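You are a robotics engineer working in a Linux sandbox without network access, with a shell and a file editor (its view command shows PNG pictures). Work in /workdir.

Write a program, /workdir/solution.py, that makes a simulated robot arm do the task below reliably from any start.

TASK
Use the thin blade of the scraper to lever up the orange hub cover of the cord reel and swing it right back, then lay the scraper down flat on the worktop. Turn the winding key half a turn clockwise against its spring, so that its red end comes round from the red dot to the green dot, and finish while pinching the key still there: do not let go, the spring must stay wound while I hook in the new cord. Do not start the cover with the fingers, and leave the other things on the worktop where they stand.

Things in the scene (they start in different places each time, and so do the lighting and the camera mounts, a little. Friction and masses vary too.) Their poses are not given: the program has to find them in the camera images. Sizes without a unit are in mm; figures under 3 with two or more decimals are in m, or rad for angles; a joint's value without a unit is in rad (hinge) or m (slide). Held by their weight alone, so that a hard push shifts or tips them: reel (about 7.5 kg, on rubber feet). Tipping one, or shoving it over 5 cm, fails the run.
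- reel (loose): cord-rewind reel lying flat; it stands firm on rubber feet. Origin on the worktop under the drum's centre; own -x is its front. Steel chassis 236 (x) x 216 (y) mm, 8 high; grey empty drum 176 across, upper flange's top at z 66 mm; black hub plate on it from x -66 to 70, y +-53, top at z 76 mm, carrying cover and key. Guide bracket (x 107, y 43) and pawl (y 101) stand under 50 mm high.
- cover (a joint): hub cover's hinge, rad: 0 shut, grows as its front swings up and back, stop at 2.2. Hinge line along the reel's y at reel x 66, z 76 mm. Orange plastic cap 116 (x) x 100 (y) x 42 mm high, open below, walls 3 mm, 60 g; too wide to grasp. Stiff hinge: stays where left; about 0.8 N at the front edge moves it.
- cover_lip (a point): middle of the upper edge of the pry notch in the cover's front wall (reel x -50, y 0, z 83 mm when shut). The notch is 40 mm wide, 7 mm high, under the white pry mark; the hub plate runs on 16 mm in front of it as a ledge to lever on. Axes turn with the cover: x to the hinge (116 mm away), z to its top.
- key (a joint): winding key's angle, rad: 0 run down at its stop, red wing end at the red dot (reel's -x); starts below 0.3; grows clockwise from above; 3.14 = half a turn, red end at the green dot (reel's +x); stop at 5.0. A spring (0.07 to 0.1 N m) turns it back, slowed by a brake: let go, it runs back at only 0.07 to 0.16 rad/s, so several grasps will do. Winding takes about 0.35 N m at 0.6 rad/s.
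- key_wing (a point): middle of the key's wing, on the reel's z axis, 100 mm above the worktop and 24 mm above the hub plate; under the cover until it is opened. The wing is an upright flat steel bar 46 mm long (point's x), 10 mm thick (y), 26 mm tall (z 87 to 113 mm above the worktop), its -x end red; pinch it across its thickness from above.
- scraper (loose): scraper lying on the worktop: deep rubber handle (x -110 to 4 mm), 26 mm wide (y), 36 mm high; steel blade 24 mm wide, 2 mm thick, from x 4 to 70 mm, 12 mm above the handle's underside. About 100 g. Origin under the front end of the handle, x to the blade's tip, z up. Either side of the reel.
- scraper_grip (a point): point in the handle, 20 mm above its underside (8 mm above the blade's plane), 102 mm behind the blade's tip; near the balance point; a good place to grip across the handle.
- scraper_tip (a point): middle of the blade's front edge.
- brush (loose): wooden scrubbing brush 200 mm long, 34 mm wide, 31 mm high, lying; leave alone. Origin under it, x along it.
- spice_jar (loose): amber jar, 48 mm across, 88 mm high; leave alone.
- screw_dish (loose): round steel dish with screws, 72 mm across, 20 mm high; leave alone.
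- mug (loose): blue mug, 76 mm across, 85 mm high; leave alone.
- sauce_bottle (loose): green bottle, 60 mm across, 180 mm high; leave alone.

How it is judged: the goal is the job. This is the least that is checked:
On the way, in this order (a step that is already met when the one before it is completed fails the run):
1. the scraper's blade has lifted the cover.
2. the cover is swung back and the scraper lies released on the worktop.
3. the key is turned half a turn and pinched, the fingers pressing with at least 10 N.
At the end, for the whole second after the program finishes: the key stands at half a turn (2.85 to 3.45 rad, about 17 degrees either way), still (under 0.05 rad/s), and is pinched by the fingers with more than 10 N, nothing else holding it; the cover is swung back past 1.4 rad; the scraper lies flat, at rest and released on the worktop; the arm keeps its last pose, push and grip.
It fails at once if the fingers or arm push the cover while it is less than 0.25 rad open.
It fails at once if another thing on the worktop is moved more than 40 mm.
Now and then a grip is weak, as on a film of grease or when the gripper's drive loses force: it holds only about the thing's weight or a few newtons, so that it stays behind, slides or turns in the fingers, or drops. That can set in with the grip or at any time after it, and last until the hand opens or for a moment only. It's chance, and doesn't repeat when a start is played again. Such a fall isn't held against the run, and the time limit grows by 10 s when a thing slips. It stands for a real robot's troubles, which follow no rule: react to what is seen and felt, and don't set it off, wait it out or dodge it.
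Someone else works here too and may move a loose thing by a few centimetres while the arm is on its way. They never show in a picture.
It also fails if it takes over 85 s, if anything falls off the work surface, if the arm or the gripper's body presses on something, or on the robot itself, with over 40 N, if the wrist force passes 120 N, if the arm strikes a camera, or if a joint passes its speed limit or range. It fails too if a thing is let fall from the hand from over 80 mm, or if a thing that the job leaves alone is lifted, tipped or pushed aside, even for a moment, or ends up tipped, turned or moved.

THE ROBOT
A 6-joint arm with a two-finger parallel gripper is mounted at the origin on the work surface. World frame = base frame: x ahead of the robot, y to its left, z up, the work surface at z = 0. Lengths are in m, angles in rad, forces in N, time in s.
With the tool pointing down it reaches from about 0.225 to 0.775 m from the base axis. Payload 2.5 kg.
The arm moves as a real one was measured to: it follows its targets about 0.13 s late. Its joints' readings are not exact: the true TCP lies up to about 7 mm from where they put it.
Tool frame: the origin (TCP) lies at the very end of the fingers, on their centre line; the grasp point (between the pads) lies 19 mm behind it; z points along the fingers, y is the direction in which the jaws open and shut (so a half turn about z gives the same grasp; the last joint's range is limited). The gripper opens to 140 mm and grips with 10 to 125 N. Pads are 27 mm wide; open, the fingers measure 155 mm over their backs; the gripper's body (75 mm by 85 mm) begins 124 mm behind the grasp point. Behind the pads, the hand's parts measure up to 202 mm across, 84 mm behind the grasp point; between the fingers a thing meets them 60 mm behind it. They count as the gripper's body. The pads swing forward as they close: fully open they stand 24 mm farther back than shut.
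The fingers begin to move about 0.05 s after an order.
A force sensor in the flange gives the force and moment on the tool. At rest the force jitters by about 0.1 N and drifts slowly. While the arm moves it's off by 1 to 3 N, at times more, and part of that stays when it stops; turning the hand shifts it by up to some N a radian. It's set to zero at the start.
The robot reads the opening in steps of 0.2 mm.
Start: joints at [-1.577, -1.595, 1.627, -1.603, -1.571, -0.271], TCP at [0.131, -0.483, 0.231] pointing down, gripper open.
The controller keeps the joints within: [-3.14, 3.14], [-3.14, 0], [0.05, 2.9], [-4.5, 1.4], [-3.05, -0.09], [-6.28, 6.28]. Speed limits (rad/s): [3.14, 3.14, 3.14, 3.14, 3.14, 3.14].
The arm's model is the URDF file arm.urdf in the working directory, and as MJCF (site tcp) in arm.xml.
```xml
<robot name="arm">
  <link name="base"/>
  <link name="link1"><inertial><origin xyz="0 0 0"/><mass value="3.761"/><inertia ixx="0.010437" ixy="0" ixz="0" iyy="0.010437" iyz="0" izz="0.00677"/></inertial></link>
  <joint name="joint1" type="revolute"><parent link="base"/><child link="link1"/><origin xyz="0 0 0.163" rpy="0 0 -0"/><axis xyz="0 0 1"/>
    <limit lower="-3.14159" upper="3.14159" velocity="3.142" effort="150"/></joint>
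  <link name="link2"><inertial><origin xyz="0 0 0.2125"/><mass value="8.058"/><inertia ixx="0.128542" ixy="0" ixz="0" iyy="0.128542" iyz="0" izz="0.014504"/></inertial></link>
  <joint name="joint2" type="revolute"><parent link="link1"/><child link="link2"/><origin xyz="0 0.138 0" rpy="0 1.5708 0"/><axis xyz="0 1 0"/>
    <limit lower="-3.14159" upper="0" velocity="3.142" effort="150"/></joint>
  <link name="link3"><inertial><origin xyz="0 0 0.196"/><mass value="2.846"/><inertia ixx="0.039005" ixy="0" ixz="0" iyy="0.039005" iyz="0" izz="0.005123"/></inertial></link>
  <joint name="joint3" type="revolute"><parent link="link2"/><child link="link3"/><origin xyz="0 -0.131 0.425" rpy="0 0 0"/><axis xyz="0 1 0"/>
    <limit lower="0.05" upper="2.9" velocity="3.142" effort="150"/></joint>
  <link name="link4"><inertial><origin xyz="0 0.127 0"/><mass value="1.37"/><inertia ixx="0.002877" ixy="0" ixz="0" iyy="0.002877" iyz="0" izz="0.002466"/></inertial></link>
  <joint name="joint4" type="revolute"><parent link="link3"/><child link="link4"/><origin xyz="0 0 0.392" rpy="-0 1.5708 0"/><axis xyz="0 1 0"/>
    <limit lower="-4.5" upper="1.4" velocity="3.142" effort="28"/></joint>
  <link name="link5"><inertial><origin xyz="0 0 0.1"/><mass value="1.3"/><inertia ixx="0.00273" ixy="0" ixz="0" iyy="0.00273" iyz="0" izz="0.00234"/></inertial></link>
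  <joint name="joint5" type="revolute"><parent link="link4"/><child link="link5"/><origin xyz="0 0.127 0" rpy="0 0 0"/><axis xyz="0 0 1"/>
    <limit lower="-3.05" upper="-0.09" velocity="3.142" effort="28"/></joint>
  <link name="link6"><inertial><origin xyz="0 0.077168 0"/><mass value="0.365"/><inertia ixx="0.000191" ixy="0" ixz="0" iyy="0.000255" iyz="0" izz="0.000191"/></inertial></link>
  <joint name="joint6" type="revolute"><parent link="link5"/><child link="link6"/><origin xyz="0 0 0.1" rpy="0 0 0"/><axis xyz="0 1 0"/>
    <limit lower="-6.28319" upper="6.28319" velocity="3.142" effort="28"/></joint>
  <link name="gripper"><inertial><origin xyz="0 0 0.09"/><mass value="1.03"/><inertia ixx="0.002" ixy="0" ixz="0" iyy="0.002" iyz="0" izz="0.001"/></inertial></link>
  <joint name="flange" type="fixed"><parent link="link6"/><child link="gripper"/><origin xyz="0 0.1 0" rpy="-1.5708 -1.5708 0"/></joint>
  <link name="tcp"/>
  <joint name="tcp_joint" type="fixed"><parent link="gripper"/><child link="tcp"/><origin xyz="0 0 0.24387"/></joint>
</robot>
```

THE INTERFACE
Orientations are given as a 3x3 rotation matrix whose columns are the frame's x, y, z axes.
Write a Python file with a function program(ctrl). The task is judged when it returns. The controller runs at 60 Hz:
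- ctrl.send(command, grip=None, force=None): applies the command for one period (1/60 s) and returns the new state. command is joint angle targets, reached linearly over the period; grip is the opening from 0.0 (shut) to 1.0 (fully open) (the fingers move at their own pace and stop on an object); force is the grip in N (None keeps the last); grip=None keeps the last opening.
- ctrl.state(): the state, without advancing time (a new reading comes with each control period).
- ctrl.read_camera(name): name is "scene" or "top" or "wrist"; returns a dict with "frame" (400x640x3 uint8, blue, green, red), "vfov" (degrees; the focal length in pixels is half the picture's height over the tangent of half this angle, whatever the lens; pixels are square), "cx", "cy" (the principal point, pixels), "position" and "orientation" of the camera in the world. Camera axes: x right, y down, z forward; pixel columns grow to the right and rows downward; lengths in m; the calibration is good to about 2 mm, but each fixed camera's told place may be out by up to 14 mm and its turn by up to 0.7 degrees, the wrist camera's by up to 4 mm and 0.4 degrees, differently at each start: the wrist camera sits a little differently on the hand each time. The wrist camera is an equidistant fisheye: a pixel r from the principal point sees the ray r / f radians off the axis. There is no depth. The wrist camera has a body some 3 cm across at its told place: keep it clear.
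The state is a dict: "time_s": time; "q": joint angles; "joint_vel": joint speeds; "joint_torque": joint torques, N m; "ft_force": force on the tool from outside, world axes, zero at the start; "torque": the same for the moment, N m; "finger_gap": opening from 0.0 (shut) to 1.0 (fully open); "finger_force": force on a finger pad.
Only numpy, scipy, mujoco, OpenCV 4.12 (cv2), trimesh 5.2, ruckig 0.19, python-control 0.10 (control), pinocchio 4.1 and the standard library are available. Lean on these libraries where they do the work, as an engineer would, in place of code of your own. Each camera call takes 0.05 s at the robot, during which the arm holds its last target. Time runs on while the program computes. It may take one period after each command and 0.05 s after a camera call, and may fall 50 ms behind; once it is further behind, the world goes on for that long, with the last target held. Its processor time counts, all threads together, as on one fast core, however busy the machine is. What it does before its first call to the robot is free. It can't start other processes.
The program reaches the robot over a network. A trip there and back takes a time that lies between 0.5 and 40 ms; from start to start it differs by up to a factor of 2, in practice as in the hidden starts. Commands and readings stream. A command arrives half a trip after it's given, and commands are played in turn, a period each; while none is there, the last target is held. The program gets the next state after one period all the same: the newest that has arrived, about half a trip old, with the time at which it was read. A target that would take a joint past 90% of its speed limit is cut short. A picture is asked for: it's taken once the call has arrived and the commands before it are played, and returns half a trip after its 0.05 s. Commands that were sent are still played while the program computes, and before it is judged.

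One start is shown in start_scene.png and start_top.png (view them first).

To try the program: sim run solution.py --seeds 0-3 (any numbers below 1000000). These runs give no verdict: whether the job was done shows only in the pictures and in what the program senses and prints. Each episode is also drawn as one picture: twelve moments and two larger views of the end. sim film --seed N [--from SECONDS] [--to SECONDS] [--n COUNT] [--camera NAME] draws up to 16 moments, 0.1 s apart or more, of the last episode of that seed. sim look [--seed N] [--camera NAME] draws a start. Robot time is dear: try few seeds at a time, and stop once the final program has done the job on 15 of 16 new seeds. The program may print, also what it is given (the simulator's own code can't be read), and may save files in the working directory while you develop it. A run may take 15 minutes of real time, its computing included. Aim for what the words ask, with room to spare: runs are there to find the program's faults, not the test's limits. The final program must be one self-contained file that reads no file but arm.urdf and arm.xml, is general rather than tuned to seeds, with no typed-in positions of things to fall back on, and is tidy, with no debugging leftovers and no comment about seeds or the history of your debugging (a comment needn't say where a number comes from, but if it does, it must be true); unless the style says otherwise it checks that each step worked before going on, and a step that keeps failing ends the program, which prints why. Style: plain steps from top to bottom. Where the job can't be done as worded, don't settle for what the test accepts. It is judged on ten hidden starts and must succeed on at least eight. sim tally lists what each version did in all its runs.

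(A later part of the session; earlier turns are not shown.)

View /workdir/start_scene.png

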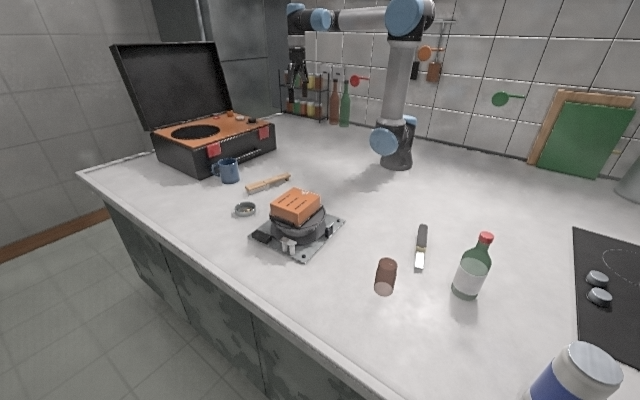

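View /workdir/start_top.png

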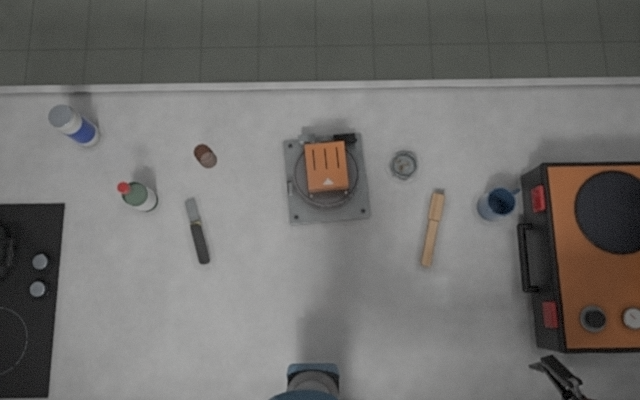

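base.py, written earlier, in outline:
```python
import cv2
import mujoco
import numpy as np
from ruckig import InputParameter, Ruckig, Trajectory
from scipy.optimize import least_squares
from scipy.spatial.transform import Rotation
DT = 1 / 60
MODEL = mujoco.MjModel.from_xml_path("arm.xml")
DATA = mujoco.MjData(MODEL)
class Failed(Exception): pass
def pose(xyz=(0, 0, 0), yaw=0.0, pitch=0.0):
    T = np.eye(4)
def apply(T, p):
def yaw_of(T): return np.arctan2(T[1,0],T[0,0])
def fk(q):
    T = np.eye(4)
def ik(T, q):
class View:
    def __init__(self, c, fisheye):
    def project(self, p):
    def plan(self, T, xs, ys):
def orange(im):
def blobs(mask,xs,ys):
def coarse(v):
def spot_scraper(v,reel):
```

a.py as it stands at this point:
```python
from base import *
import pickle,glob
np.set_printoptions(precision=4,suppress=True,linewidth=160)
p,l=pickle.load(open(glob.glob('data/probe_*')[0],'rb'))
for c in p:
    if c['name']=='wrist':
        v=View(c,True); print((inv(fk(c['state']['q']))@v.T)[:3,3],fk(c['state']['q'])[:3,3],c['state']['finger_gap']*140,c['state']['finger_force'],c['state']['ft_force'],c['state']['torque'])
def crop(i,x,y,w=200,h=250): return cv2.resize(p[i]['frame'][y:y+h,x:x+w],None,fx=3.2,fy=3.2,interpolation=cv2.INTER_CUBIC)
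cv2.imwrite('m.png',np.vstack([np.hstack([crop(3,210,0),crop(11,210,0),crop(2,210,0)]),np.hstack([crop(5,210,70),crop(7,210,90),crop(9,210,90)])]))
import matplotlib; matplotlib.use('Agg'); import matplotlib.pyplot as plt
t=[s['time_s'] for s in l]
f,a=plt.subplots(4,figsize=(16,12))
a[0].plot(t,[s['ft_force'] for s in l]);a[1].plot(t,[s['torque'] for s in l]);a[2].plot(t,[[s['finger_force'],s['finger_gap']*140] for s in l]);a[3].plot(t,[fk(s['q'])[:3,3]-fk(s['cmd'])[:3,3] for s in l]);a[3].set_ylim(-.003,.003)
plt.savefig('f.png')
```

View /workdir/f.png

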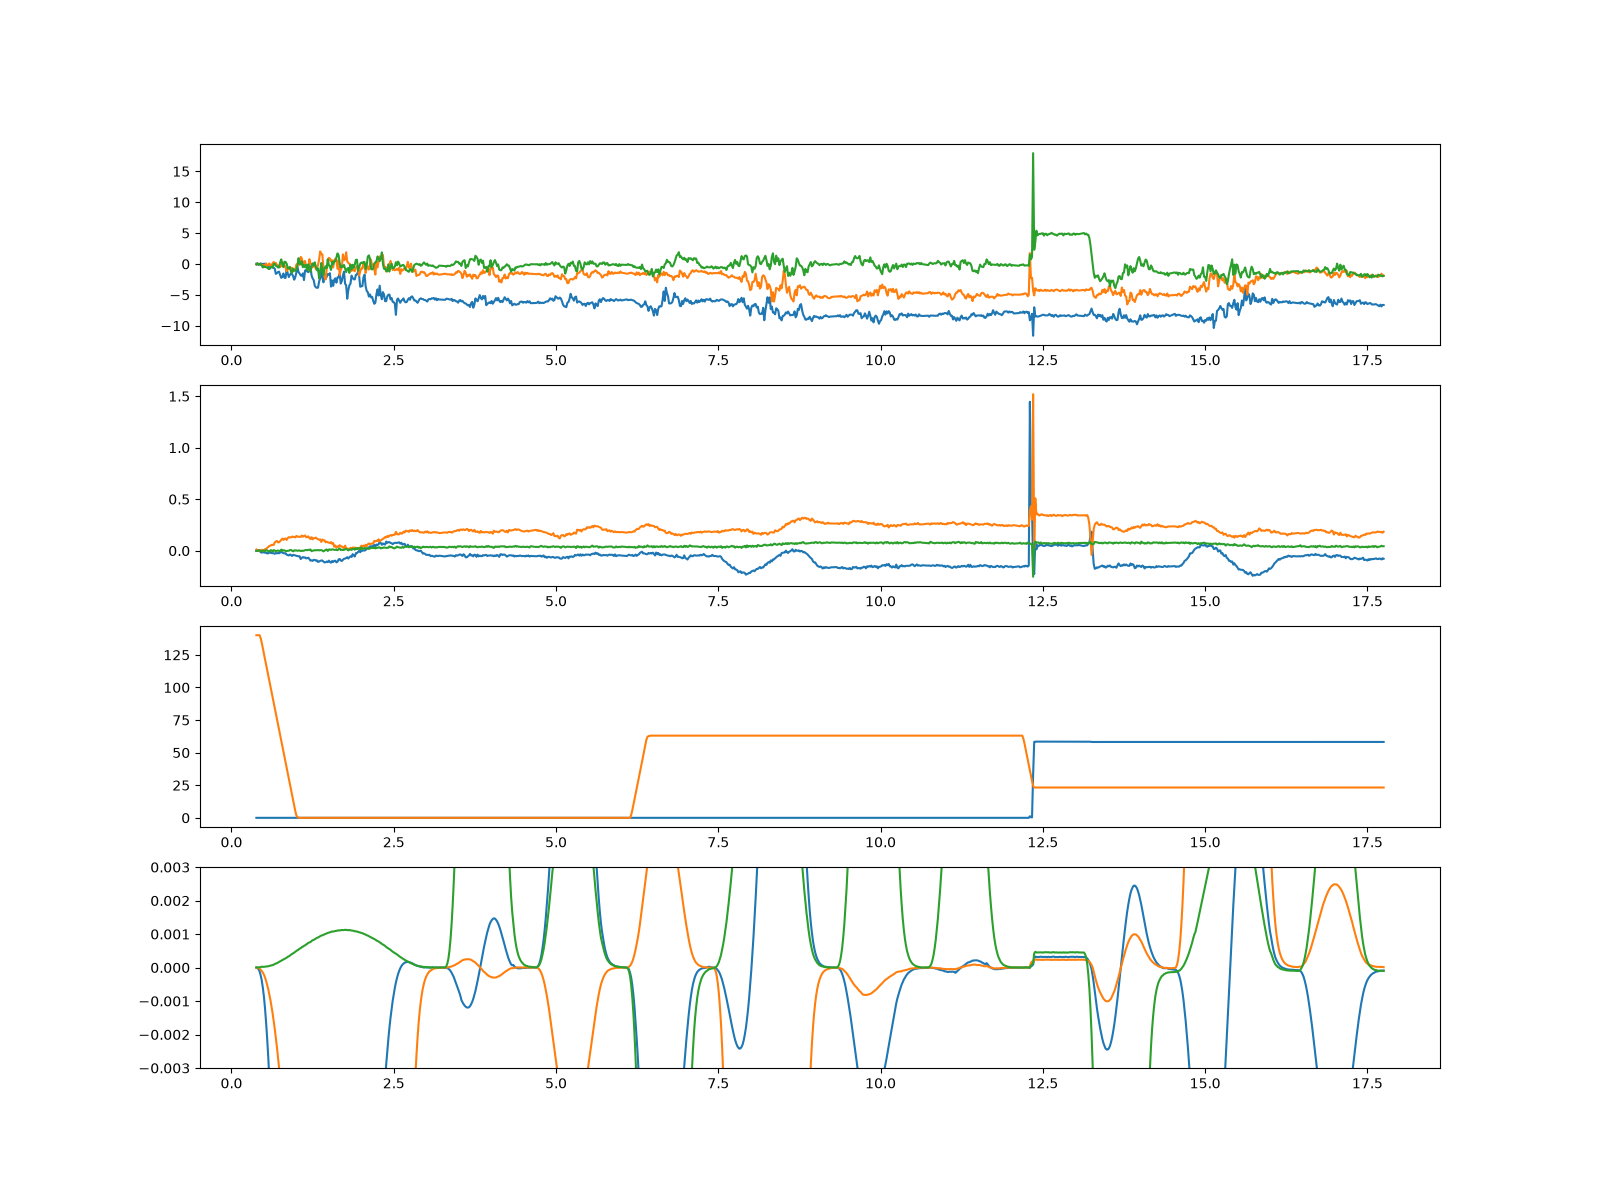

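```bash
cd /workdir; cat > a.py <<'E'
from base import *
import pickle,glob
np.set_printoptions(precision=4,suppress=True,linewidth=160)
p,l=pickle.load(open(glob.glob('data/probe_*')[0],'rb'))
from scipy.ndimage import map_coordinates
def ray(v,uv):
    d=(np.array(uv,float)-v.centre)/v.f; r=np.linalg.norm(d)
    return v.T[:3,:3]@np.r_[d/r*np.sin(r),np.cos(r)]
def hit(v,uv,z):
    r=ray(v,uv); return v.T[:3,3]+r*(z-v.T[2,3])/r[2]
v=View(p[3],True); H=fk(p[3]['state']['q'])
print('fingertip',v.project(apply(H,[[.0135,0,0]])), (210+314/3.2,710/3.2))
scr=pose((.5202,.3492,0),.1745)
out=[]
for i in (5,6,7):
  v=View(p[i],True)
  for z in (.012,.03):
    im=v.plan(scr@pose((0,0,z)),np.arange(.09,-.13,-.00025),np.arange(.04,-.04,-.00025))
    for x in range(0,880,40): cv2.line(im,(0,x),(15,x),(0,0,255)); cv2.putText(im,str(90-x//4),(18,x+4),0,.4,(0,0,255))
    for y in range(0,320,40): cv2.line(im,(y,0),(y,15),(0,0,255))
    out.append(im)
cv2.imwrite('m.png',np.hstack(out))
E
python3 a.py
```

View /workdir/m.png

```text
fingertip [[306.3453 218.1114]] (308.125, 221.875)
```

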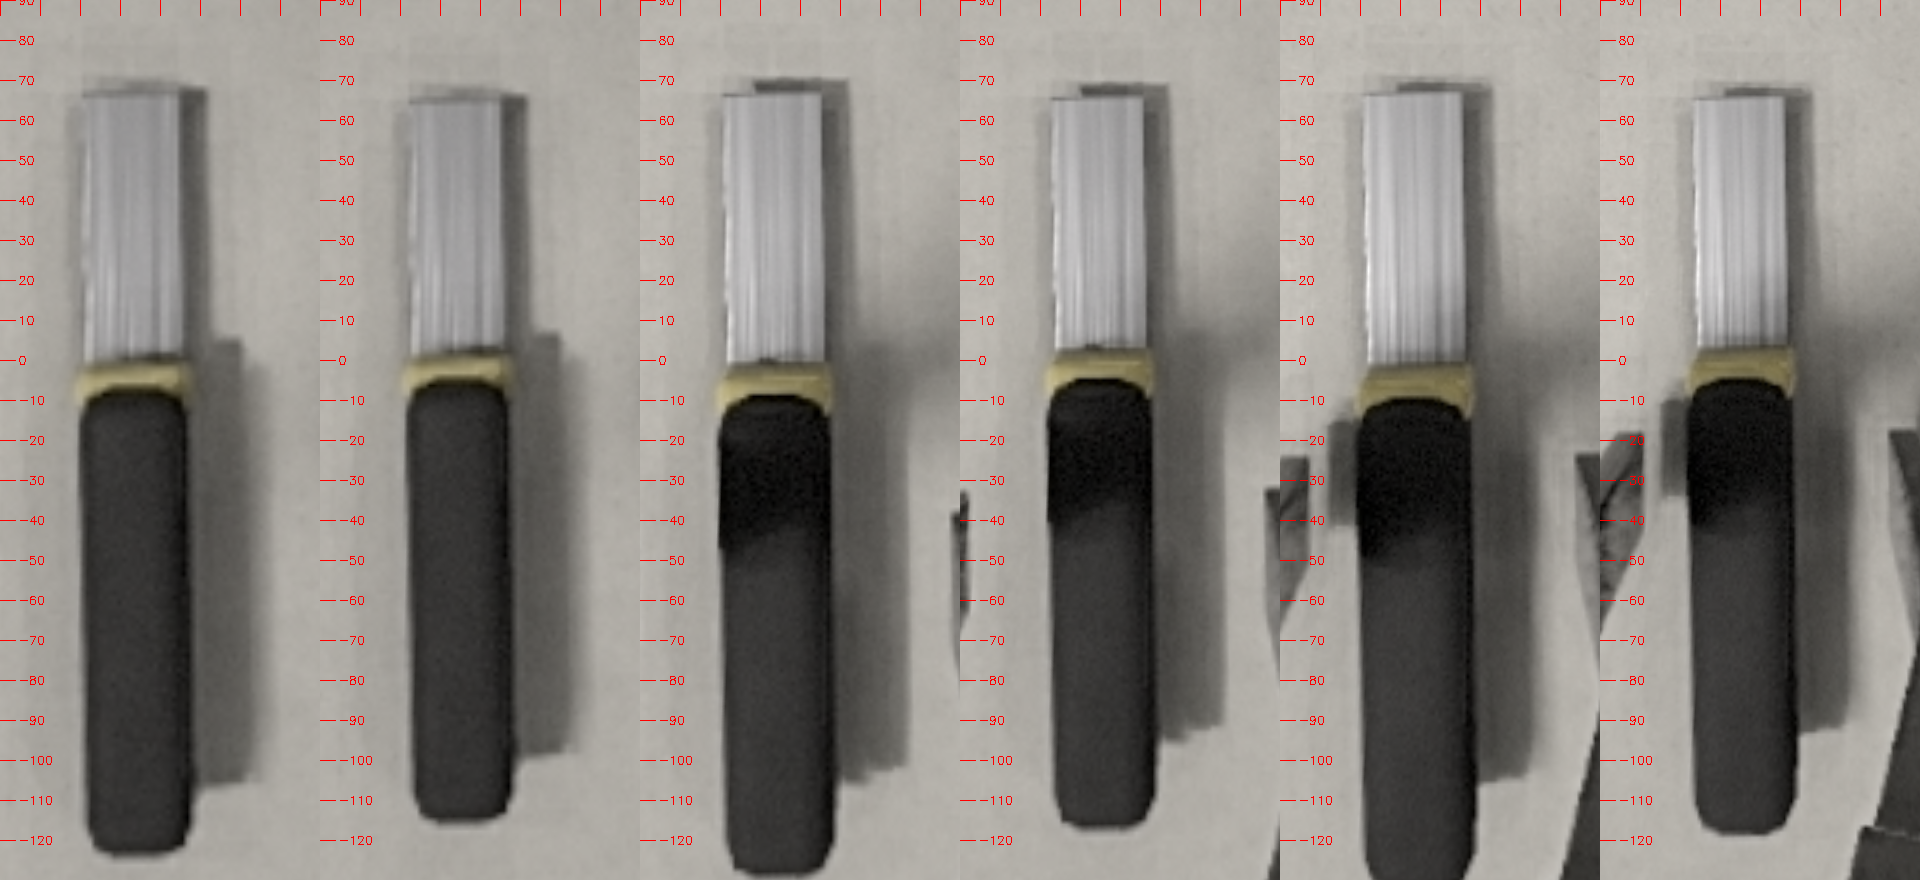

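```bash
cd /workdir; cat > part1.py <<'E'
"""Pry open the cord reel's cover with the scraper, lay the scraper down, wind the key half a turn and hold it.

Poses are 4x4 matrices. The "hand" frame is the tool frame turned so that z points up along the
fingers: x is then on the wrist camera's side and y is the closing direction. Pitch is nose-down.
"""
import cv2
import mujoco
import numpy as np
from numpy.linalg import inv, norm
from ruckig import InputParameter, Ruckig, Trajectory
from scipy.interpolate import CubicSpline
from scipy.optimize import least_squares

cv2.setNumThreads(1)
MODEL = mujoco.MjModel.from_xml_path("arm.xml")
DATA = mujoco.MjData(MODEL)
DT = 1 / 60
STROKE = 0.140
FLANGE_TO_PADS = 0.235

# The reel, in its own frame; the cover, in a frame on its hinge.
PLATE_Z = 0.076
HINGE = np.array([0.066, 0, PLATE_Z])
COVER_BOX = np.array([[-0.116, -0.05, 0], [0, 0.05, 0.042]])
COVER_CEILING = 0.039
COVER_STOP = 2.2
LEDGE_X = (-0.066, -0.050)
WING_TOP = 0.113

# The scraper, in its own frame, and how it is held.
TIP = np.array([0.070, 0, 0.012])
COLLAR = np.array([0.002, 0, 0.033])
GRIP_POINT = np.array([-0.034, 0, 0.013])
GRIP_TILT = -0.2  # a hand leaning back sees the notch better and reaches farther
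SCRAPER_FORCE = 90
KEY_FORCE = 60


class Failed(Exception):
    """A step did not work."""


# ---------------------------------------------------------------- geometry

def pose(xyz=(0, 0, 0), yaw=0.0, pitch=0.0):
    c, s, cp, sp = np.cos(yaw), np.sin(yaw), np.cos(pitch), np.sin(pitch)
    return np.array([[c * cp, -s, c * sp, xyz[0]],
                     [s * cp, c, s * sp, xyz[1]],
                     [-sp, 0, cp, xyz[2]],
                     [0, 0, 0, 1.0]])


def apply(T, points):
    return np.asarray(points) @ T[:3, :3].T + T[:3, 3]


def yaw_of(T):
    return np.arctan2(T[1, 0], T[0, 0])


def wrap(angle):
    return (angle + np.pi) % (2 * np.pi) - np.pi


def rotvec(A, B):
    """The world-axes rotation that takes pose A's orientation to pose B's."""
    quat, out = np.zeros(4), np.zeros(3)
    mujoco.mju_mat2Quat(quat, (B[:3, :3] @ A[:3, :3].T).ravel())
    mujoco.mju_quat2Vel(out, quat, 1)
    return out


def between(A, B, u):
    T = np.eye(4)
    T[:3, :3] = cv2.Rodrigues(u * rotvec(A, B))[0] @ A[:3, :3]
    T[:3, 3] = A[:3, 3] + u * (B[:3, 3] - A[:3, 3])
    return T


def fk(q):
    DATA.qpos[:] = q
    mujoco.mj_kinematics(MODEL, DATA)
    T = np.eye(4)
    T[:3, :3] = DATA.site_xmat[0].reshape(3, 3) * [1, -1, -1]
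    T[:3, 3] = DATA.site_xpos[0]
    return T


def ik(T, q):
    q, J = np.array(q), np.zeros((6, 6))
    for _ in range(80):
        now = fk(q)
        error = np.r_[T[:3, 3] - now[:3, 3], rotvec(now, T)]
        if np.abs(error).max() < 1e-5:
            if np.all((q > MODEL.jnt_range[:, 0] + 0.05) & (q < MODEL.jnt_range[:, 1] - 0.05)):
                return q
            break
        mujoco.mj_comPos(MODEL, DATA)
        mujoco.mj_jacSite(MODEL, DATA, J[:3], J[3:], 0)
        step = np.linalg.solve(J.T @ J + 1e-6 * np.eye(6), J.T @ error)
        q += step * min(1, 0.3 / np.abs(step).max())
    raise Failed(f"the hand cannot reach {T[:3, 3].round(3)}")


# ---------------------------------------------------------------- pictures

class View:
    """One picture, with its camera model and the colour measures used to find things."""

    def __init__(self, shot, fisheye):
        frame = shot["frame"]
        self.fisheye = fisheye
        self.focal = frame.shape[0] / 2 / np.tan(np.radians(shot["vfov"]) / 2)
        self.centre = np.array([shot["cx"], shot["cy"]])
        self.eye, self.axes = np.array(shot["position"]), np.array(shot["orientation"])
        # Balance colour and exposure on the grey worktop, which fills most of every picture.
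        sample = frame[::8, ::8].reshape(-1, 3).astype(np.float32)
        brightness = sample.sum(1)
        low, high = np.percentile(brightness, [55, 85])
        worktop = np.median(sample[(brightness >= low) & (brightness <= high)], axis=0)
        blue, green, red = cv2.split(frame.astype(np.float32) / worktop)
        self.light = (blue + green + red) / 3
        self.dark = -np.sqrt(self.light)
        self.warm = red - blue
        self.yellow = np.minimum(2 * green - red - blue, red - blue)
        self.orange = ((red > 1.3 * green) & (red > 1.6 * blue) & (green > 1.12 * blue)
                       & (self.warm > 0.15)).astype(np.float32)
        self.red = red - np.maximum(green, blue) - 2 * np.abs(green - blue)

    def project(self, points):
        c = (np.asarray(points) - self.eye) @ self.axes
        r = norm(c[..., :2], axis=-1, keepdims=True) + 1e-12
        scale = np.arctan2(r, c[..., 2:]) / r if self.fisheye else 1 / c[..., 2:]
        return self.centre + self.focal * scale * c[..., :2]

    def sample(self, channel, points):
        """The channel's values at a 2-D array of world points."""
        return read_pixels(channel, self.project(points))


def read_pixels(channel, pixels):
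    return cv2.remap(channel, pixels.astype(np.float32), None, cv2.INTER_LINEAR)


def grid(xs, ys, z):
    return np.stack(np.meshgrid(xs, ys, [z], indexing="ij"), -1)[:, :, 0]


def fit_edges(view, place, edges, start, sigma, reaches):
    """Adjust `start` until the model's edges, posed by place(parameters), lie on the picture's.

    An edge is (channel, end, end, a point on the side where the channel is higher, least step).
    `sigma` says how far each parameter is expected to move, `reaches` how many pixels each round
    searches. Returns the parameters and, for each edge, the share of it that was matched.
    """
    count = 12
    along = np.linspace(0, 1, count)[:, None]
    points = np.vstack([np.add(a, along * np.subtract(b, a)) for _, a, b, _, _ in edges])
    tangents = np.repeat([np.subtract(b, a) for _, a, b, _, _ in edges], count, axis=0)
    insides = np.repeat([edge[3] for edge in edges], count, axis=0)
    least = np.repeat([edge[4] for edge in edges], count)
    start, sigma = np.array(start, float), np.array(sigma)
    shift = np.zeros(len(start))
    for reach in reaches:
        T = place(start + shift * sigma)
        pixels = view.project(apply(T, points))
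        tangent = view.project(apply(T, points + 0.01 * tangents)) - pixels
        normal = tangent[:, ::-1] * [1, -1] / norm(tangent, axis=1, keepdims=True)
        normal *= np.sign(np.sum(normal * (pixels - view.project(apply(T, insides))), 1, keepdims=True))
        offsets = np.arange(-reach - 1, reach + 1.01, 0.25)
        lines = pixels[:, None] + offsets[:, None] * normal[:, None]
        profile = np.vstack([read_pixels(edge[0], part) for edge, part in zip(edges, np.split(lines, len(edges)))])
        profile = cv2.GaussianBlur(profile, (9, 1), 2)
        step = profile[:, :-8] - profile[:, 8:]
        target = pixels + offsets[4 + step.argmax(1), None] * normal
        inside_frame = np.all((lines > 1) & (lines < np.array(view.light.shape[::-1]) - 2), axis=(1, 2))
        seen = (step.max(1) > least) & inside_frame

        def misses(x):
            return np.sum((view.project(apply(place(start + x * sigma), points)) - target) * normal, 1)

        def cost(x):
            miss = misses(x)[seen] / (0.25 * reach)
            return np.r_[np.sign(miss) * np.sqrt(np.log1p(miss ** 2)), x]

        shift = least_squares(cost, shift, diff_step=None, xtol=1e-3, ftol=1e-3, max_nfev=15).x
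    matched = seen & (np.abs(misses(shift)) < 1.5)
    return start + shift * sigma, matched.reshape(-1, count).mean(1)


def upright(p):
    return pose(p[:3], p[3])


def parameters(T):
    return np.r_[T[:3, 3], yaw_of(T)]


def spot_reel(view):
    """The reel's rough pose from its shut cover: an orange rectangle with a pale mark at the front."""
    cell = 0.002
    xs, ys = np.arange(0.2, 0.9, cell), np.arange(-0.5, 0.5, cell)
    top = PLATE_Z + COVER_BOX[1, 2]
    mask = (view.sample(view.orange, grid(xs, ys, top)) > 0.5).astype(np.uint8)
    for contour in cv2.findContours(mask, cv2.RETR_EXTERNAL, cv2.CHAIN_APPROX_SIMPLE)[0]:
        (col, row), size, degrees = cv2.minAreaRect(contour)
        if 0.10 < max(size) * cell < 0.145 and 0.085 < min(size) * cell < 0.12:
            centre = (xs[0] + row * cell, ys[0] + col * cell, 0)
            options = [pose(centre, k * np.pi / 2 - np.radians(degrees)) for k in range(4)]
            mark = grid(np.arange(-0.048, -0.025, cell), np.arange(-0.012, 0.013, cell), top)
            paleness = [(view.sample(view.light, apply(T, mark)) - view.sample(view.warm, apply(T, mark))).mean()
                        for T in options]
            return options[np.argmax(paleness)] @ pose((-0.006, 0, 0))
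    raise Failed("the reel's shut cover is not in the picture")


def cover_pose(reel, angle):
    return reel @ pose(HINGE, pitch=angle)


def fit_cover(view, reel, angle, sigma):
    """Refine the reel's pose and the cover's angle on the cover's orange outline."""
    eye = apply(inv(cover_pose(reel, angle)), view.eye)
    faces_eye = np.array([eye < COVER_BOX[0], eye > COVER_BOX[1]])
    edges = []
    for axis in range(3):
        j, k = (axis + 1) % 3, (axis + 2) % 3
        for side_j, side_k in np.ndindex(2, 2):
            if faces_eye[side_j, j] != faces_eye[side_k, k]:
                a, b = COVER_BOX.copy()
                a[j] = b[j] = COVER_BOX[side_j, j]
                a[k] = b[k] = COVER_BOX[side_k, k]
                notched = axis == 1 and side_j == side_k == 0
                for u, v in [(0.03, 0.27), (0.73, 0.97)] if notched else [(0.06, 0.94)]:
                    edges.append((view.warm, a + u * (b - a), a + v * (b - a), COVER_BOX.mean(0), 0.08))
    p, matched = fit_edges(view, lambda p: cover_pose(upright(p), p[4]), edges,
                           np.r_[parameters(reel), angle], sigma, (12, 6, 3, 3))
    if np.sum(matched > 0.5) < 3:
        raise Failed("the cover's outline does not fit the picture")
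    return upright(p), p[4]


def cover_angle(view, reel):
    """The angle at which the cover's outline best overlaps the orange in the picture."""
    corners = np.array([[COVER_BOX[i, 0], COVER_BOX[j, 1], COVER_BOX[k, 2]] for i, j, k in np.ndindex(2, 2, 2)])
    votes = view.orange[::2, ::2] - 0.4
    angles = np.arange(0, COVER_STOP + 0.01, 0.05)
    scores = []
    for angle in angles:
        hull = cv2.convexHull((view.project(apply(cover_pose(reel, angle), corners)) / 2).round().astype(np.int32))
        scores.append(votes[cv2.fillConvexPoly(np.zeros(votes.shape, np.uint8), hull, 1) > 0].sum())
    return fit_cover(view, reel, angles[np.argmax(scores)], (0.001, 0.001, 0.001, 0.005, 0.1))[1]


def spot_scraper(view):
    """The scraper's rough pose: a yellow collar with a dark bar of the handle's size behind it."""
    xs, ys = np.arange(0.15, 0.85, 0.002), np.arange(-0.55, 0.55, 0.002)
    plane = grid(xs, ys, COLLAR[2])
    yellow = cv2.GaussianBlur(view.sample(view.yellow, plane), (0, 0), 2)
    peaks = np.argwhere((yellow == cv2.dilate(yellow, np.ones((9, 9)))) & (yellow > 0.015))
    peaks = sorted(map(tuple, peaks), key=lambda cell: -yellow[cell])[:25]
    yaws = np.arange(-np.pi, np.pi, np.pi / 45)
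    probes = grid(np.linspace(-0.1, -0.015, 10), [-0.028, -0.007, 0, 0.007, 0.028], 0).reshape(-1, 3)
    fan = np.array([apply(pose(yaw=yaw), probes) for yaw in yaws])
    best, found = 0.1, None
    for cell in peaks:
        level = np.log(view.sample(view.light, plane[cell] + fan) + 0.05).reshape(len(yaws), 10, 5)
        core = level[:, :, 1:4].mean(2)
        contrast = np.minimum(level[:, :, 0].mean(1), level[:, :, 4].mean(1)) - core.mean(1) - core.std(1) / 2
        score = contrast.max() * min(1, yellow[cell] / 0.1)
        if score > best:
            best, found = score, pose(plane[cell], yaws[contrast.argmax()]) @ pose(-COLLAR)
    if found is None:
        raise Failed("the scraper is not in the picture")
    return found


def fit_scraper(view, guess):
    """Refine the pose of the lying scraper on its handle's outline."""
    middle = (-0.055, 0, 0.033)
    edges = [(view.dark, (-0.095, y, 0.030), (-0.015, y, 0.030), middle, 0.04) for y in (-0.0128, 0.0128)]
    edges += [(view.dark, (x, -0.005, 0.035), (x, 0.005, 0.035), middle, 0.04) for x in (-0.1095, -0.001)]
    p, matched = fit_edges(view, upright, edges, parameters(guess), (0.02, 0.02, 0.004, 0.2), (8, 4, 2))
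    if matched.mean() < 0.5:
        raise Failed("the scraper's outline does not fit the picture")
    return upright(p)


def collar_offset(view, scraper):
    """Where the collar is seen, in the scraper's frame, from where it should be; infinite if it is not seen."""
    patch = COLLAR + grid(np.arange(-0.02, 0.0201, 0.0005), np.arange(-0.024, 0.0241, 0.0005), 0)
    yellow = view.sample(view.yellow, apply(scraper, patch))
    if yellow.max() < 0.1:
        return np.full(3, np.inf)
    return patch[yellow > 0.5 * np.percentile(yellow, 99)].mean(0) - COLLAR


def fit_blade(view, scraper):
    """Refine the held scraper's pose on its blade's end, which is seen against the dark hub plate."""
    x, z, middle = TIP[0], TIP[2] + 0.001, TIP - [0.01, 0, 0]
    edges = [(view.light, (x, -0.01, z), (x, 0.01, z), middle, 0.08)]
    edges += [(view.light, (x - 0.015, y, z), (x - 0.002, y, z), middle, 0.08) for y in (-0.012, 0.012)]
    p, matched = fit_edges(view, lambda p: scraper @ pose((*p, 0)), edges, (0, 0), (0.004, 0.004), (7, 3))
    return scraper @ pose((*p, 0)) if matched.min() > 0.5 else scraper

E
cat > t1.py <<'E'
from part1 import *
import pickle,glob,time
np.set_printoptions(precision=4,suppress=True,linewidth=160)
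c=pickle.load(open('data/p0_top.pkl','rb'))
for i in range(11):
  if i: c['frame']=cv2.imread(f'pics/look_{i}.png' if i<10 else 'start_top.png')
  t=time.time();v=View(c,False)
  try: s=spot_scraper(v); print(i,parameters(spot_reel(v)),parameters(s),collar_offset(v,s),v.sample(v.yellow,apply(s,COLLAR+grid(np.linspace(-.004,.004,5),np.linspace(-.004,.004,5),0))).mean(),time.time()-t)
  except Failed as e: print(i,e)
p,l=pickle.load(open(glob.glob('data/probe_*')[0],'rb'))
reel=spot_reel(View(p[0],False))
for i in (2,3,4,10,11):
    v=View(p[i],True);t=time.time(); r,a=fit_cover(v,reel,0,(.02,.02,.005,.2,1e-4)); print(parameters(r),a,cover_angle(v,r),time.time()-t)
for i in (2,3,5,6,7):
    v=View(p[i],True);t=time.time()
    try: s=spot_scraper(v); f=fit_scraper(v,s); print(parameters(s),parameters(f),collar_offset(v,f),time.time()-t)
    except Failed as e: print(i,e)
g=inv(fk(p[7]['state']['q']))@f
for i in (8,9,10,11):
    v=View(p[i],True); s=fk(p[i]['state']['q'])@g; print(collar_offset(v,s),parameters(inv(s)@fit_blade(v,s)))
E
python3 t1.py
```

```text
0 [ 0.6752 -0.0354  0.     -0.3588] [0.516  0.3436 0.     0.2094] [inf inf inf] 0.065411136 0.09536910057067871
1 [0.6508 0.0821 0.     0.4773] [ 0.468   0.2821  0.     -0.0698] [inf inf inf] 0.07627672 0.07336020469665527
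2 [ 0.654  -0.0612  0.     -0.4229] [ 0.5302  0.3168  0.     -0.4189] [0.0004 0.0029 0.    ] 0.08176539 0.06655311584472656
3 [ 0.6578 -0.0369  0.      0.0555] [ 0.544   0.2884  0.     -0.2094] [inf inf inf] 0.052361943 0.06739640235900879
4 [ 0.6734  0.0126  0.     -0.2537] [ 0.504   0.3303  0.     -0.1396] [-0.0008 -0.0042  0.    ] 0.07851835 0.05812549591064453
5 [ 0.6867  0.0529  0.     -0.1355] [ 0.494  -0.3137  0.     -0.1396] [inf inf inf] 0.054250762 0.06842374801635742
6 [ 0.6545 -0.0159  0.     -0.0588] [ 0.538  -0.3021  0.      0.0698] [inf inf inf] 0.033710252 0.0533449649810791
7 [ 0.6702  0.0278  0.     -0.3029] [0.552  0.2999 0.     0.0698] [inf inf inf] 0.07551557 0.0648040771484375
8 [0.6507 0.0623 0.     0.2537] [ 0.546 -0.326  0.     0.   ] [inf inf inf] 0.07153736 0.06494998931884766
9 [ 0.6781 -0.0467  0.      0.1308] [ 0.4882 -0.2928  0.      0.4189] [inf inf inf] 0.049437348 0.0583803653717041
10 [ 0.6734 -0.0294  0.      0.0831] [0.54   0.3096 0.     0.2094] [inf inf inf] 0.060205385 0.05680489540100098
[ 0.6763 -0.0339  0.0095 -0.3825] -6.99135822465555e-07 -0.014450208199552755 0.05201244354248047
[ 0.6755 -0.0339  0.0076 -0.3867] 1.1960621196504796e-06 0.011852399057423385 0.04074978828430176
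[ 0.6755 -0.0335  0.0087 -0.381 ] 2.307981565310744e-07 0.003219404407715565 0.03413701057434082
[ 0.6756 -0.0339  0.0085 -0.3801] 3.4800298028205906e-07 0.0028299064171100202 0.038507938385009766
[ 0.6757 -0.034   0.0077 -0.3808] 1.7222877496430616e-06 0.009000074653517737 0.03763294219970703
[0.512  0.3339 0.     0.0698] [ 0.5108  0.3512 -0.016   0.1909] [-0.0011  0.0017  0.    ] 0.0453033447265625
3 the scraper's outline does not fit the picture
[0.516  0.3496 0.     0.2094] [0.5166 0.3544 0.0019 0.1929] [-0.0016 -0.0001  0.    ] 0.047350406646728516
[0.516  0.3477 0.     0.1396] [0.5181 0.354  0.0044 0.1914] [-0.0016 -0.0001  0.    ] 0.054262638092041016
[0.518  0.3477 0.     0.1396] [0.5187 0.3539 0.0053 0.191 ] [-0.0012 -0.0008  0.    ] 0.054030656814575195
[-0.0019 -0.0066  0.    ] [0. 0. 0. 0.]
[-0.0019 -0.0063  0.    ] [-0.  0.  0.  0.]
[-0.0016 -0.0066  0.    ] [-0.  0.  0. -0.]
[-0.0017 -0.0067  0.    ] [ 0.  0. -0. -0.]
```

```bash
cd /workdir; sed -i 's/COLLAR = np.array(\[0.002, 0, 0.033\])/COLLAR = np.array([0.0005, 0, 0.033])/; s/, diff_step=None//' part1.py
cat > part2.py <<'E'

# ---------------------------------------------------------------- the arm

class Arm:
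    """Smooth, force-guarded moves of the hand. `target` is the pose last commanded."""

    def __init__(self, ctrl):
        self.ctrl = ctrl
        self.state = ctrl.state()
        self.q = np.array(self.state["q"])
        self.load = np.zeros(6)

    @property
    def target(self):
        return fk(self.q)

    @property
    def hand(self):
        return fk(self.state["q"])

    @property
    def gap(self):
        return self.state["finger_gap"] * STROKE

    def send(self, q, grip=None, force=None):
        self.q = q
        self.state = self.ctrl.send(q, grip, force)
        self.load = self.load + 0.5 * (np.r_[self.state["ft_force"], self.state["torque"]] - self.load)

    def wait(self, seconds=0.25):
        for _ in range(round(seconds / DT)):
            self.send(self.q)

    def fingers(self, gap, force=None):
        self.send(self.q, gap / STROKE, force)

    def look(self, camera="wrist"):
        return View(self.ctrl.read_camera(camera), fisheye=camera == "wrist")

    def travel(self, T):
        """Cross free space in joint coordinates."""
        plan, trajectory = InputParameter(6), Trajectory(6)
        plan.current_position, plan.target_position = self.q, ik(T, self.q)
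        plan.max_velocity, plan.max_acceleration, plan.max_jerk = [1.5] * 6, [3.0] * 6, [15.0] * 6
        plan.synchronization = type(plan.synchronization).Phase
        Ruckig(6).calculate(plan, trajectory)
        for t in np.arange(DT, trajectory.duration + DT, DT):
            self.send(np.array(trajectory.at_time(min(t, trajectory.duration))[0]))
        self.wait()

    def follow(self, path, seconds, force=np.inf, moment=np.inf, steady=False):
        """Follow path(0..1); stop where the load has changed by `force` or `moment`. True if it stopped."""
        tare = self.load
        for u in np.linspace(0, 1, round(seconds / DT) + 1)[1:]:
            self.send(ik(path(u if steady else u * u * (3 - 2 * u)), self.q))
            change = self.load - tare
            if norm(change[:3]) > force or norm(change[3:]) > moment:
                self.send(np.array(self.state["q"]))
                self.wait()
                return True
        self.wait()
        return False

    def move(self, T, speed=0.2, force=np.inf):
        start = self.target
        distance = norm(T[:3, 3] - start[:3, 3])
        seconds = max(0.25, distance / speed, np.sqrt(5 * distance), norm(rotvec(start, T)) / 0.8)
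        if self.follow(lambda u: between(start, T, u), seconds, force):
            raise Failed("the hand met something on its way")

    def feel(self, shift, speed, force=np.inf, moment=np.inf):
        """Creep along the world vector `shift` until something is felt. True if it was."""
        start = self.target
        return self.follow(lambda u: pose(u * np.asarray(shift)) @ start, norm(shift) / speed, force, moment, True)

    def rise(self, height):
        self.move(pose((0, 0, max(0, height - self.target[2, 3]))) @ self.target)


# ---------------------------------------------------------------- the scraper and the cover

HAND_ON_SCRAPER = pose(GRIP_POINT, pitch=GRIP_TILT)
SCRAPER_OPENING = 0.058


def above(T, height):
    return pose((0, 0, height)) @ T


def pick_up_scraper(arm, scraper):
    """Returns where the scraper lay and its pose in the hand."""
    arm.fingers(SCRAPER_OPENING, SCRAPER_FORCE)
    arm.travel(above(scraper @ HAND_ON_SCRAPER, 0.15))
    height = 0.15
    for _ in range(8):
        view = arm.look()
        scraper = fit_scraper(view, spot_scraper(view))
        grasp = scraper @ HAND_ON_SCRAPER
        miss = norm(grasp[:2, 3] - arm.target[:2, 3]) + 0.05 * norm(rotvec(grasp, arm.target))
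        if height == 0 and miss < 0.005:
            break
        if height == 0:
            arm.move(above(arm.target, 0.05))
        height = 0 if height == 0.05 and miss < 0.008 else 0.05
        arm.move(above(grasp, height), force=15)
    else:
        raise Failed("the hand did not come to rest round the scraper's handle")
    for gap in np.linspace(SCRAPER_OPENING, 0.016, 30):
        arm.fingers(gap)
    arm.fingers(0)
    arm.wait(0.2)
    grip = pose((0, 0, 0)) @ inv(arm.hand) @ scraper
    grip[:3, :3] = inv(HAND_ON_SCRAPER)[:3, :3]
    shift = collar_offset(arm.look(), arm.hand @ grip)
    if norm(shift) > 0.01:
        raise Failed("the scraper is not between the fingers")
    return scraper, grip @ pose(shift)


def check_grip(arm, view, grip):
    if not 0.018 < arm.gap < 0.029:
        raise Failed("the scraper is not in the hand")
    shift = norm(collar_offset(view, arm.hand @ grip))
    dbg("grip", shift, arm.gap, arm.state["finger_force"])
    if shift > 0.004 or arm.state["finger_force"] < SCRAPER_FORCE / 3:
        raise Failed("the grip on the scraper is slipping")


def blade_at(reel, grip, x, z, pitch):
    """The hand pose that puts the blade's tip at (x, 0, z) in the reel's frame."""
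    return reel @ pose((x, 0, z), pitch=pitch) @ pose(-TIP) @ inv(grip)


def insert_blade(arm, reel, grip, angle):
    """Find the ledge by touch and slide the blade into the notch. Returns the corrected reel and grip."""
    pitch, ledge, blade_on_plate = 0.05, np.mean(LEDGE_X) - 0.001, PLATE_Z + 0.001
    arm.travel(blade_at(reel, grip, -0.04, 0.2, 0))
    view = arm.look()
    check_grip(arm, view, grip)
    if angle < 0.1:
        reel, _ = fit_cover(view, spot_reel(view), 0, (0.02, 0.02, 0.006, 0.2, 0.02))
    arm.move(blade_at(reel, grip, ledge - 0.008, 0.135, pitch), force=15)
    arm.move(blade_at(reel, grip, ledge - 0.008, PLATE_Z + 0.014, pitch), force=15)
    view = arm.look()
    check_grip(arm, view, grip)
    reel, _ = fit_cover(view, reel, angle, (0.01, 0.01, 0.003, 0.1, 0.01))
    g0 = grip
    tool = inv(arm.hand) @ fit_blade(view, arm.hand @ grip)
    dbg("reel", parameters(reel), "blade", parameters(inv(g0) @ tool))
    arm.move(blade_at(reel, tool, ledge, blade_on_plate + 0.008, pitch), force=10)
    if not arm.feel((0, 0, -0.019), 0.009, moment=0.15):
        raise Failed("the blade did not feel the ledge")
    height = apply(inv(reel) @ arm.hand @ tool, TIP)[2] - blade_on_plate
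    dbg("ledge", height)
    reel = above(reel, height)
    arm.move(blade_at(reel, tool, ledge, blade_on_plate + 0.0018, pitch))
    if arm.feel(reel[:3, 0] * (-0.038 - ledge), 0.02, moment=0.8):
        raise Failed("the blade did not enter the notch")
    return reel, tool


def swing_cover(arm, reel, grip, tool):
    """Lever the cover up, then carry the blade's tip round the hinge inside it, back to the stop."""
    # Angle of the tip about the hinge, its distance from the hinge, and the blade's pitch. The tip keeps
    # outside the key, then goes deep enough to push on the cover's ceiling once the lip stands steep.
    course = np.array([[0.027, 0.104, 0.05], [0.11, 0.105, -0.22], [0.4, 0.105, -0.08], [0.7, 0.100, 0.12],
                       [1.0, 0.093, 0.2], [1.4, 0.090, 0.25], [1.9, 0.095, 0.25], [2.7, 0.100, 0.25]])
    stations = np.r_[0, 0.25, course[2:, 0] + 0.15]
    curve = PchipInterpolator(stations, course)

    def hand_at(station):
        turn, radius, pitch = curve(station)
        return blade_at(reel, tool, HINGE[0] - radius * np.cos(turn), HINGE[2] + radius * np.sin(turn), pitch)

    for start, end, seconds, least in [(0, 0.65, 1.4, 0.3), (0.65, 1.55, 1.1, 0.85), (1.55, 2.62, 1.3, 1.9)]:
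        if arm.follow(lambda u: hand_at(start + u * (end - start)), seconds, force=14):
            raise Failed("the cover resists the blade")
        view = arm.look()
        check_grip(arm, view, grip)
        angle = cover_angle(view, reel)
        dbg("angle", angle)
        if angle < least:
            raise Failed("the cover has not followed the blade")
    dbg("stop", arm.follow(lambda u: hand_at(2.62 + u * 0.2), 1.0, moment=0.8, steady=True))
    arm.move(arm.target @ tool @ pose((-0.06, 0, 0.01)) @ inv(tool))
    angle = cover_angle(arm.look(), reel)
    dbg("angle", angle)
    if angle < COVER_STOP - 0.2:
        raise Failed("the cover is not right back")


def lay_down_scraper(arm, home):
    grasp = home @ HAND_ON_SCRAPER
    arm.rise(0.2)
    arm.travel(above(grasp, 0.13))
    arm.move(above(grasp, 0.008), force=15)
    arm.feel((0, 0, -0.014), 0.015, force=5)
    arm.fingers(SCRAPER_OPENING)
    arm.wait(0.3)
    arm.move(above(grasp, 0.13))
    view = arm.look()
    dbg("laid", parameters(inv(home) @ fit_scraper(view, spot_scraper(view))))


# ---------------------------------------------------------------- the key

def wind_key(arm, reel):
    arm.fingers(0.045, KEY_FORCE)
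    arm.rise(0.2)
    arm.travel(reel @ pose((0, 0, 0.2)))
    arm.look()
    arm.move(reel @ pose((0, 0, 0.135)))
    arm.look()
    arm.follow(lambda u: reel @ pose((0, 0, 0.135), u * np.pi), 2.2)
    arm.look()
    arm.move(reel @ pose((0, 0, 0.091), np.pi), force=15)
    arm.look()
    tare = arm.load
    offset = np.zeros(3)

    def comply(key, **fingers):
        moment = (arm.load - tare)[3:]
        offset[:2] += 0.00025 * DT * np.array([-moment[1], moment[0]]) / FLANGE_TO_PADS
        arm.send(ik(pose(offset) @ reel @ pose((0, 0, 0.091), np.pi - key), arm.q), **fingers)
    for gap in np.linspace(0.045, 0, 60):
        comply(0, grip=gap / STROKE)
    for _ in range(30):
        comply(0)
    dbg("offset", offset)
    for k in np.linspace(0, np.pi, 320):
        comply(k)
    for _ in range(40):
        comply(np.pi)
    dbg("offset", offset, arm.gap, arm.state["finger_force"])
    arm.look()


def program(ctrl):
    arm = Arm(ctrl)
    try:
        view = arm.look("top")
        reel, scraper = spot_reel(view), spot_scraper(view)
        home, grip = pick_up_scraper(arm, scraper)
        dbg("home", parameters(home))
        arm.move(above(arm.target, 0.03))
        check_grip(arm, arm.look(), grip)
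        arm.rise(0.16)
        reel, tool = insert_blade(arm, reel, grip, 0)
        swing_cover(arm, reel, grip, tool)
        lay_down_scraper(arm, home)
        dbg("reel", parameters(reel))
        wind_key(arm, reel)
    except Failed as why:
        print("Stopped:", why)
E
sed -i 's/import CubicSpline/import PchipInterpolator/' part1.py
cat > devtail.py <<'E'

import pickle, traceback
np.set_printoptions(precision=4, suppress=True, linewidth=160)
class Rec:
    def __init__(s, c): s.c=c; s.log=[]; s.pics=[]; s.notes=[]
    def state(s): return s.c.state()
    def send(s,q,g=None,f=None):
        st=s.c.send(q,g,f); s.log.append(dict(st,cmd=q)); return st
    def read_camera(s,n):
        c=s.c.read_camera(n); s.pics.append(dict(c,name=n,state=s.c.state())); return c
REC=None
def dbg(*a):
    t=REC.log[-1]['time_s'] if REC.log else 0
    REC.notes.append((t,len(REC.pics),a))
    print(f"[{t:.1f} p{len(REC.pics)-1}]",*[round(float(x),4) if isinstance(x,float) else x for x in a])
_program=program
def program(ctrl):
    global REC
    REC=Rec(ctrl)
    try: _program(REC)
    finally:
        tag="%05d"%(int(abs(REC.pics[0]['position'][0])*1e7)%100000)
        print("tag",tag)
        pickle.dump((REC.pics,REC.log,REC.notes),open(f"data/r_{tag}.pkl","wb"))
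E
cat > show.py <<'E'
import sys,pickle,cv2,numpy as np
p,l,n=pickle.load(open(f'data/r_{sys.argv[1]}.pkl','rb'))
idx=[int(i) for i in sys.argv[2:]] or range(len(p))
im=[]
for i in idx:
    f=p[i]['frame'].copy(); cv2.putText(f,f"{i} t={p[i]['state']['time_s']:.1f}",(5,20),0,.7,(0,255,255),2); im.append(f if len(idx)<=12 else f[:,120:520])
w=3 if len(idx)<=12 else 5
while len(im)%w: im.append(im[0]*0)
cv2.imwrite('m.png',np.vstack([np.hstack(im[i:i+w]) for i in range(0,len(im),w)]))
import matplotlib; matplotlib.use('Agg'); import matplotlib.pyplot as plt
t=[s['time_s'] for s in l]
f,a=plt.subplots(3,figsize=(19,11))
a[0].plot(t,[s['ft_force'] for s in l]);a[1].plot(t,[s['torque'] for s in l]);a[2].plot(t,[[s['finger_force'],s['finger_gap']*140] for s in l])
for x in a: x.grid()
plt.tight_layout();plt.savefig('f.png')
E
cat part1.py part2.py devtail.py > dev.py; sim run dev.py --seeds 0
```

```text
seed 0: ran (41.68 s, 0.11 s of it while the program computed)
  peaks (forces smoothed over 0.04 s; joint_speed as a share of its limit): {'wrist_N': 24.8, 'joint_speed': 0.67}
  printed:
    [5.0 p4] home [0.5165 0.3539 0.0024 0.1903]
    [5.7 p5] grip 0.0001 0.0221 87.9114
    [8.2 p6] grip 0.0004 0.0221 87.9292
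    [9.7 p7] grip 0.0006 0.0221 87.9242
    [9.7 p7] reel [ 0.6752 -0.0338  0.0085 -0.3812] blade [ 0.0011 -0.0001 -0.      0.    ]
    [12.4 p7] ledge -0.0066
    [15.8 p8] grip 0.0007 0.0221 87.935
    [15.8 p8] angle 0.4223
    [17.2 p9] grip 0.0007 0.0221 87.938
    [17.2 p9] angle 0.9825
    [18.9 p10] grip 0.0003 0.0221 87.9492
    [18.9 p10] angle 2.0629
    [19.9 p10] stop True
    [20.7 p11] angle 2.1665
    [26.1 p12] laid [-0.0003 -0.0014 -0.0017 -0.0053]
    [26.1 p12] reel [ 0.6752 -0.0338  0.0019 -0.3812]
    [34.2 p16] offset [-0.0004 -0.0002  0.    ]
    [40.2 p16] offset [ 0.0018 -0.0012  0.    ] 0.0075 79.357
    tag 91891
seed 0 drawn, picture: /workdir/pics/film_4_0.png
1 run
```

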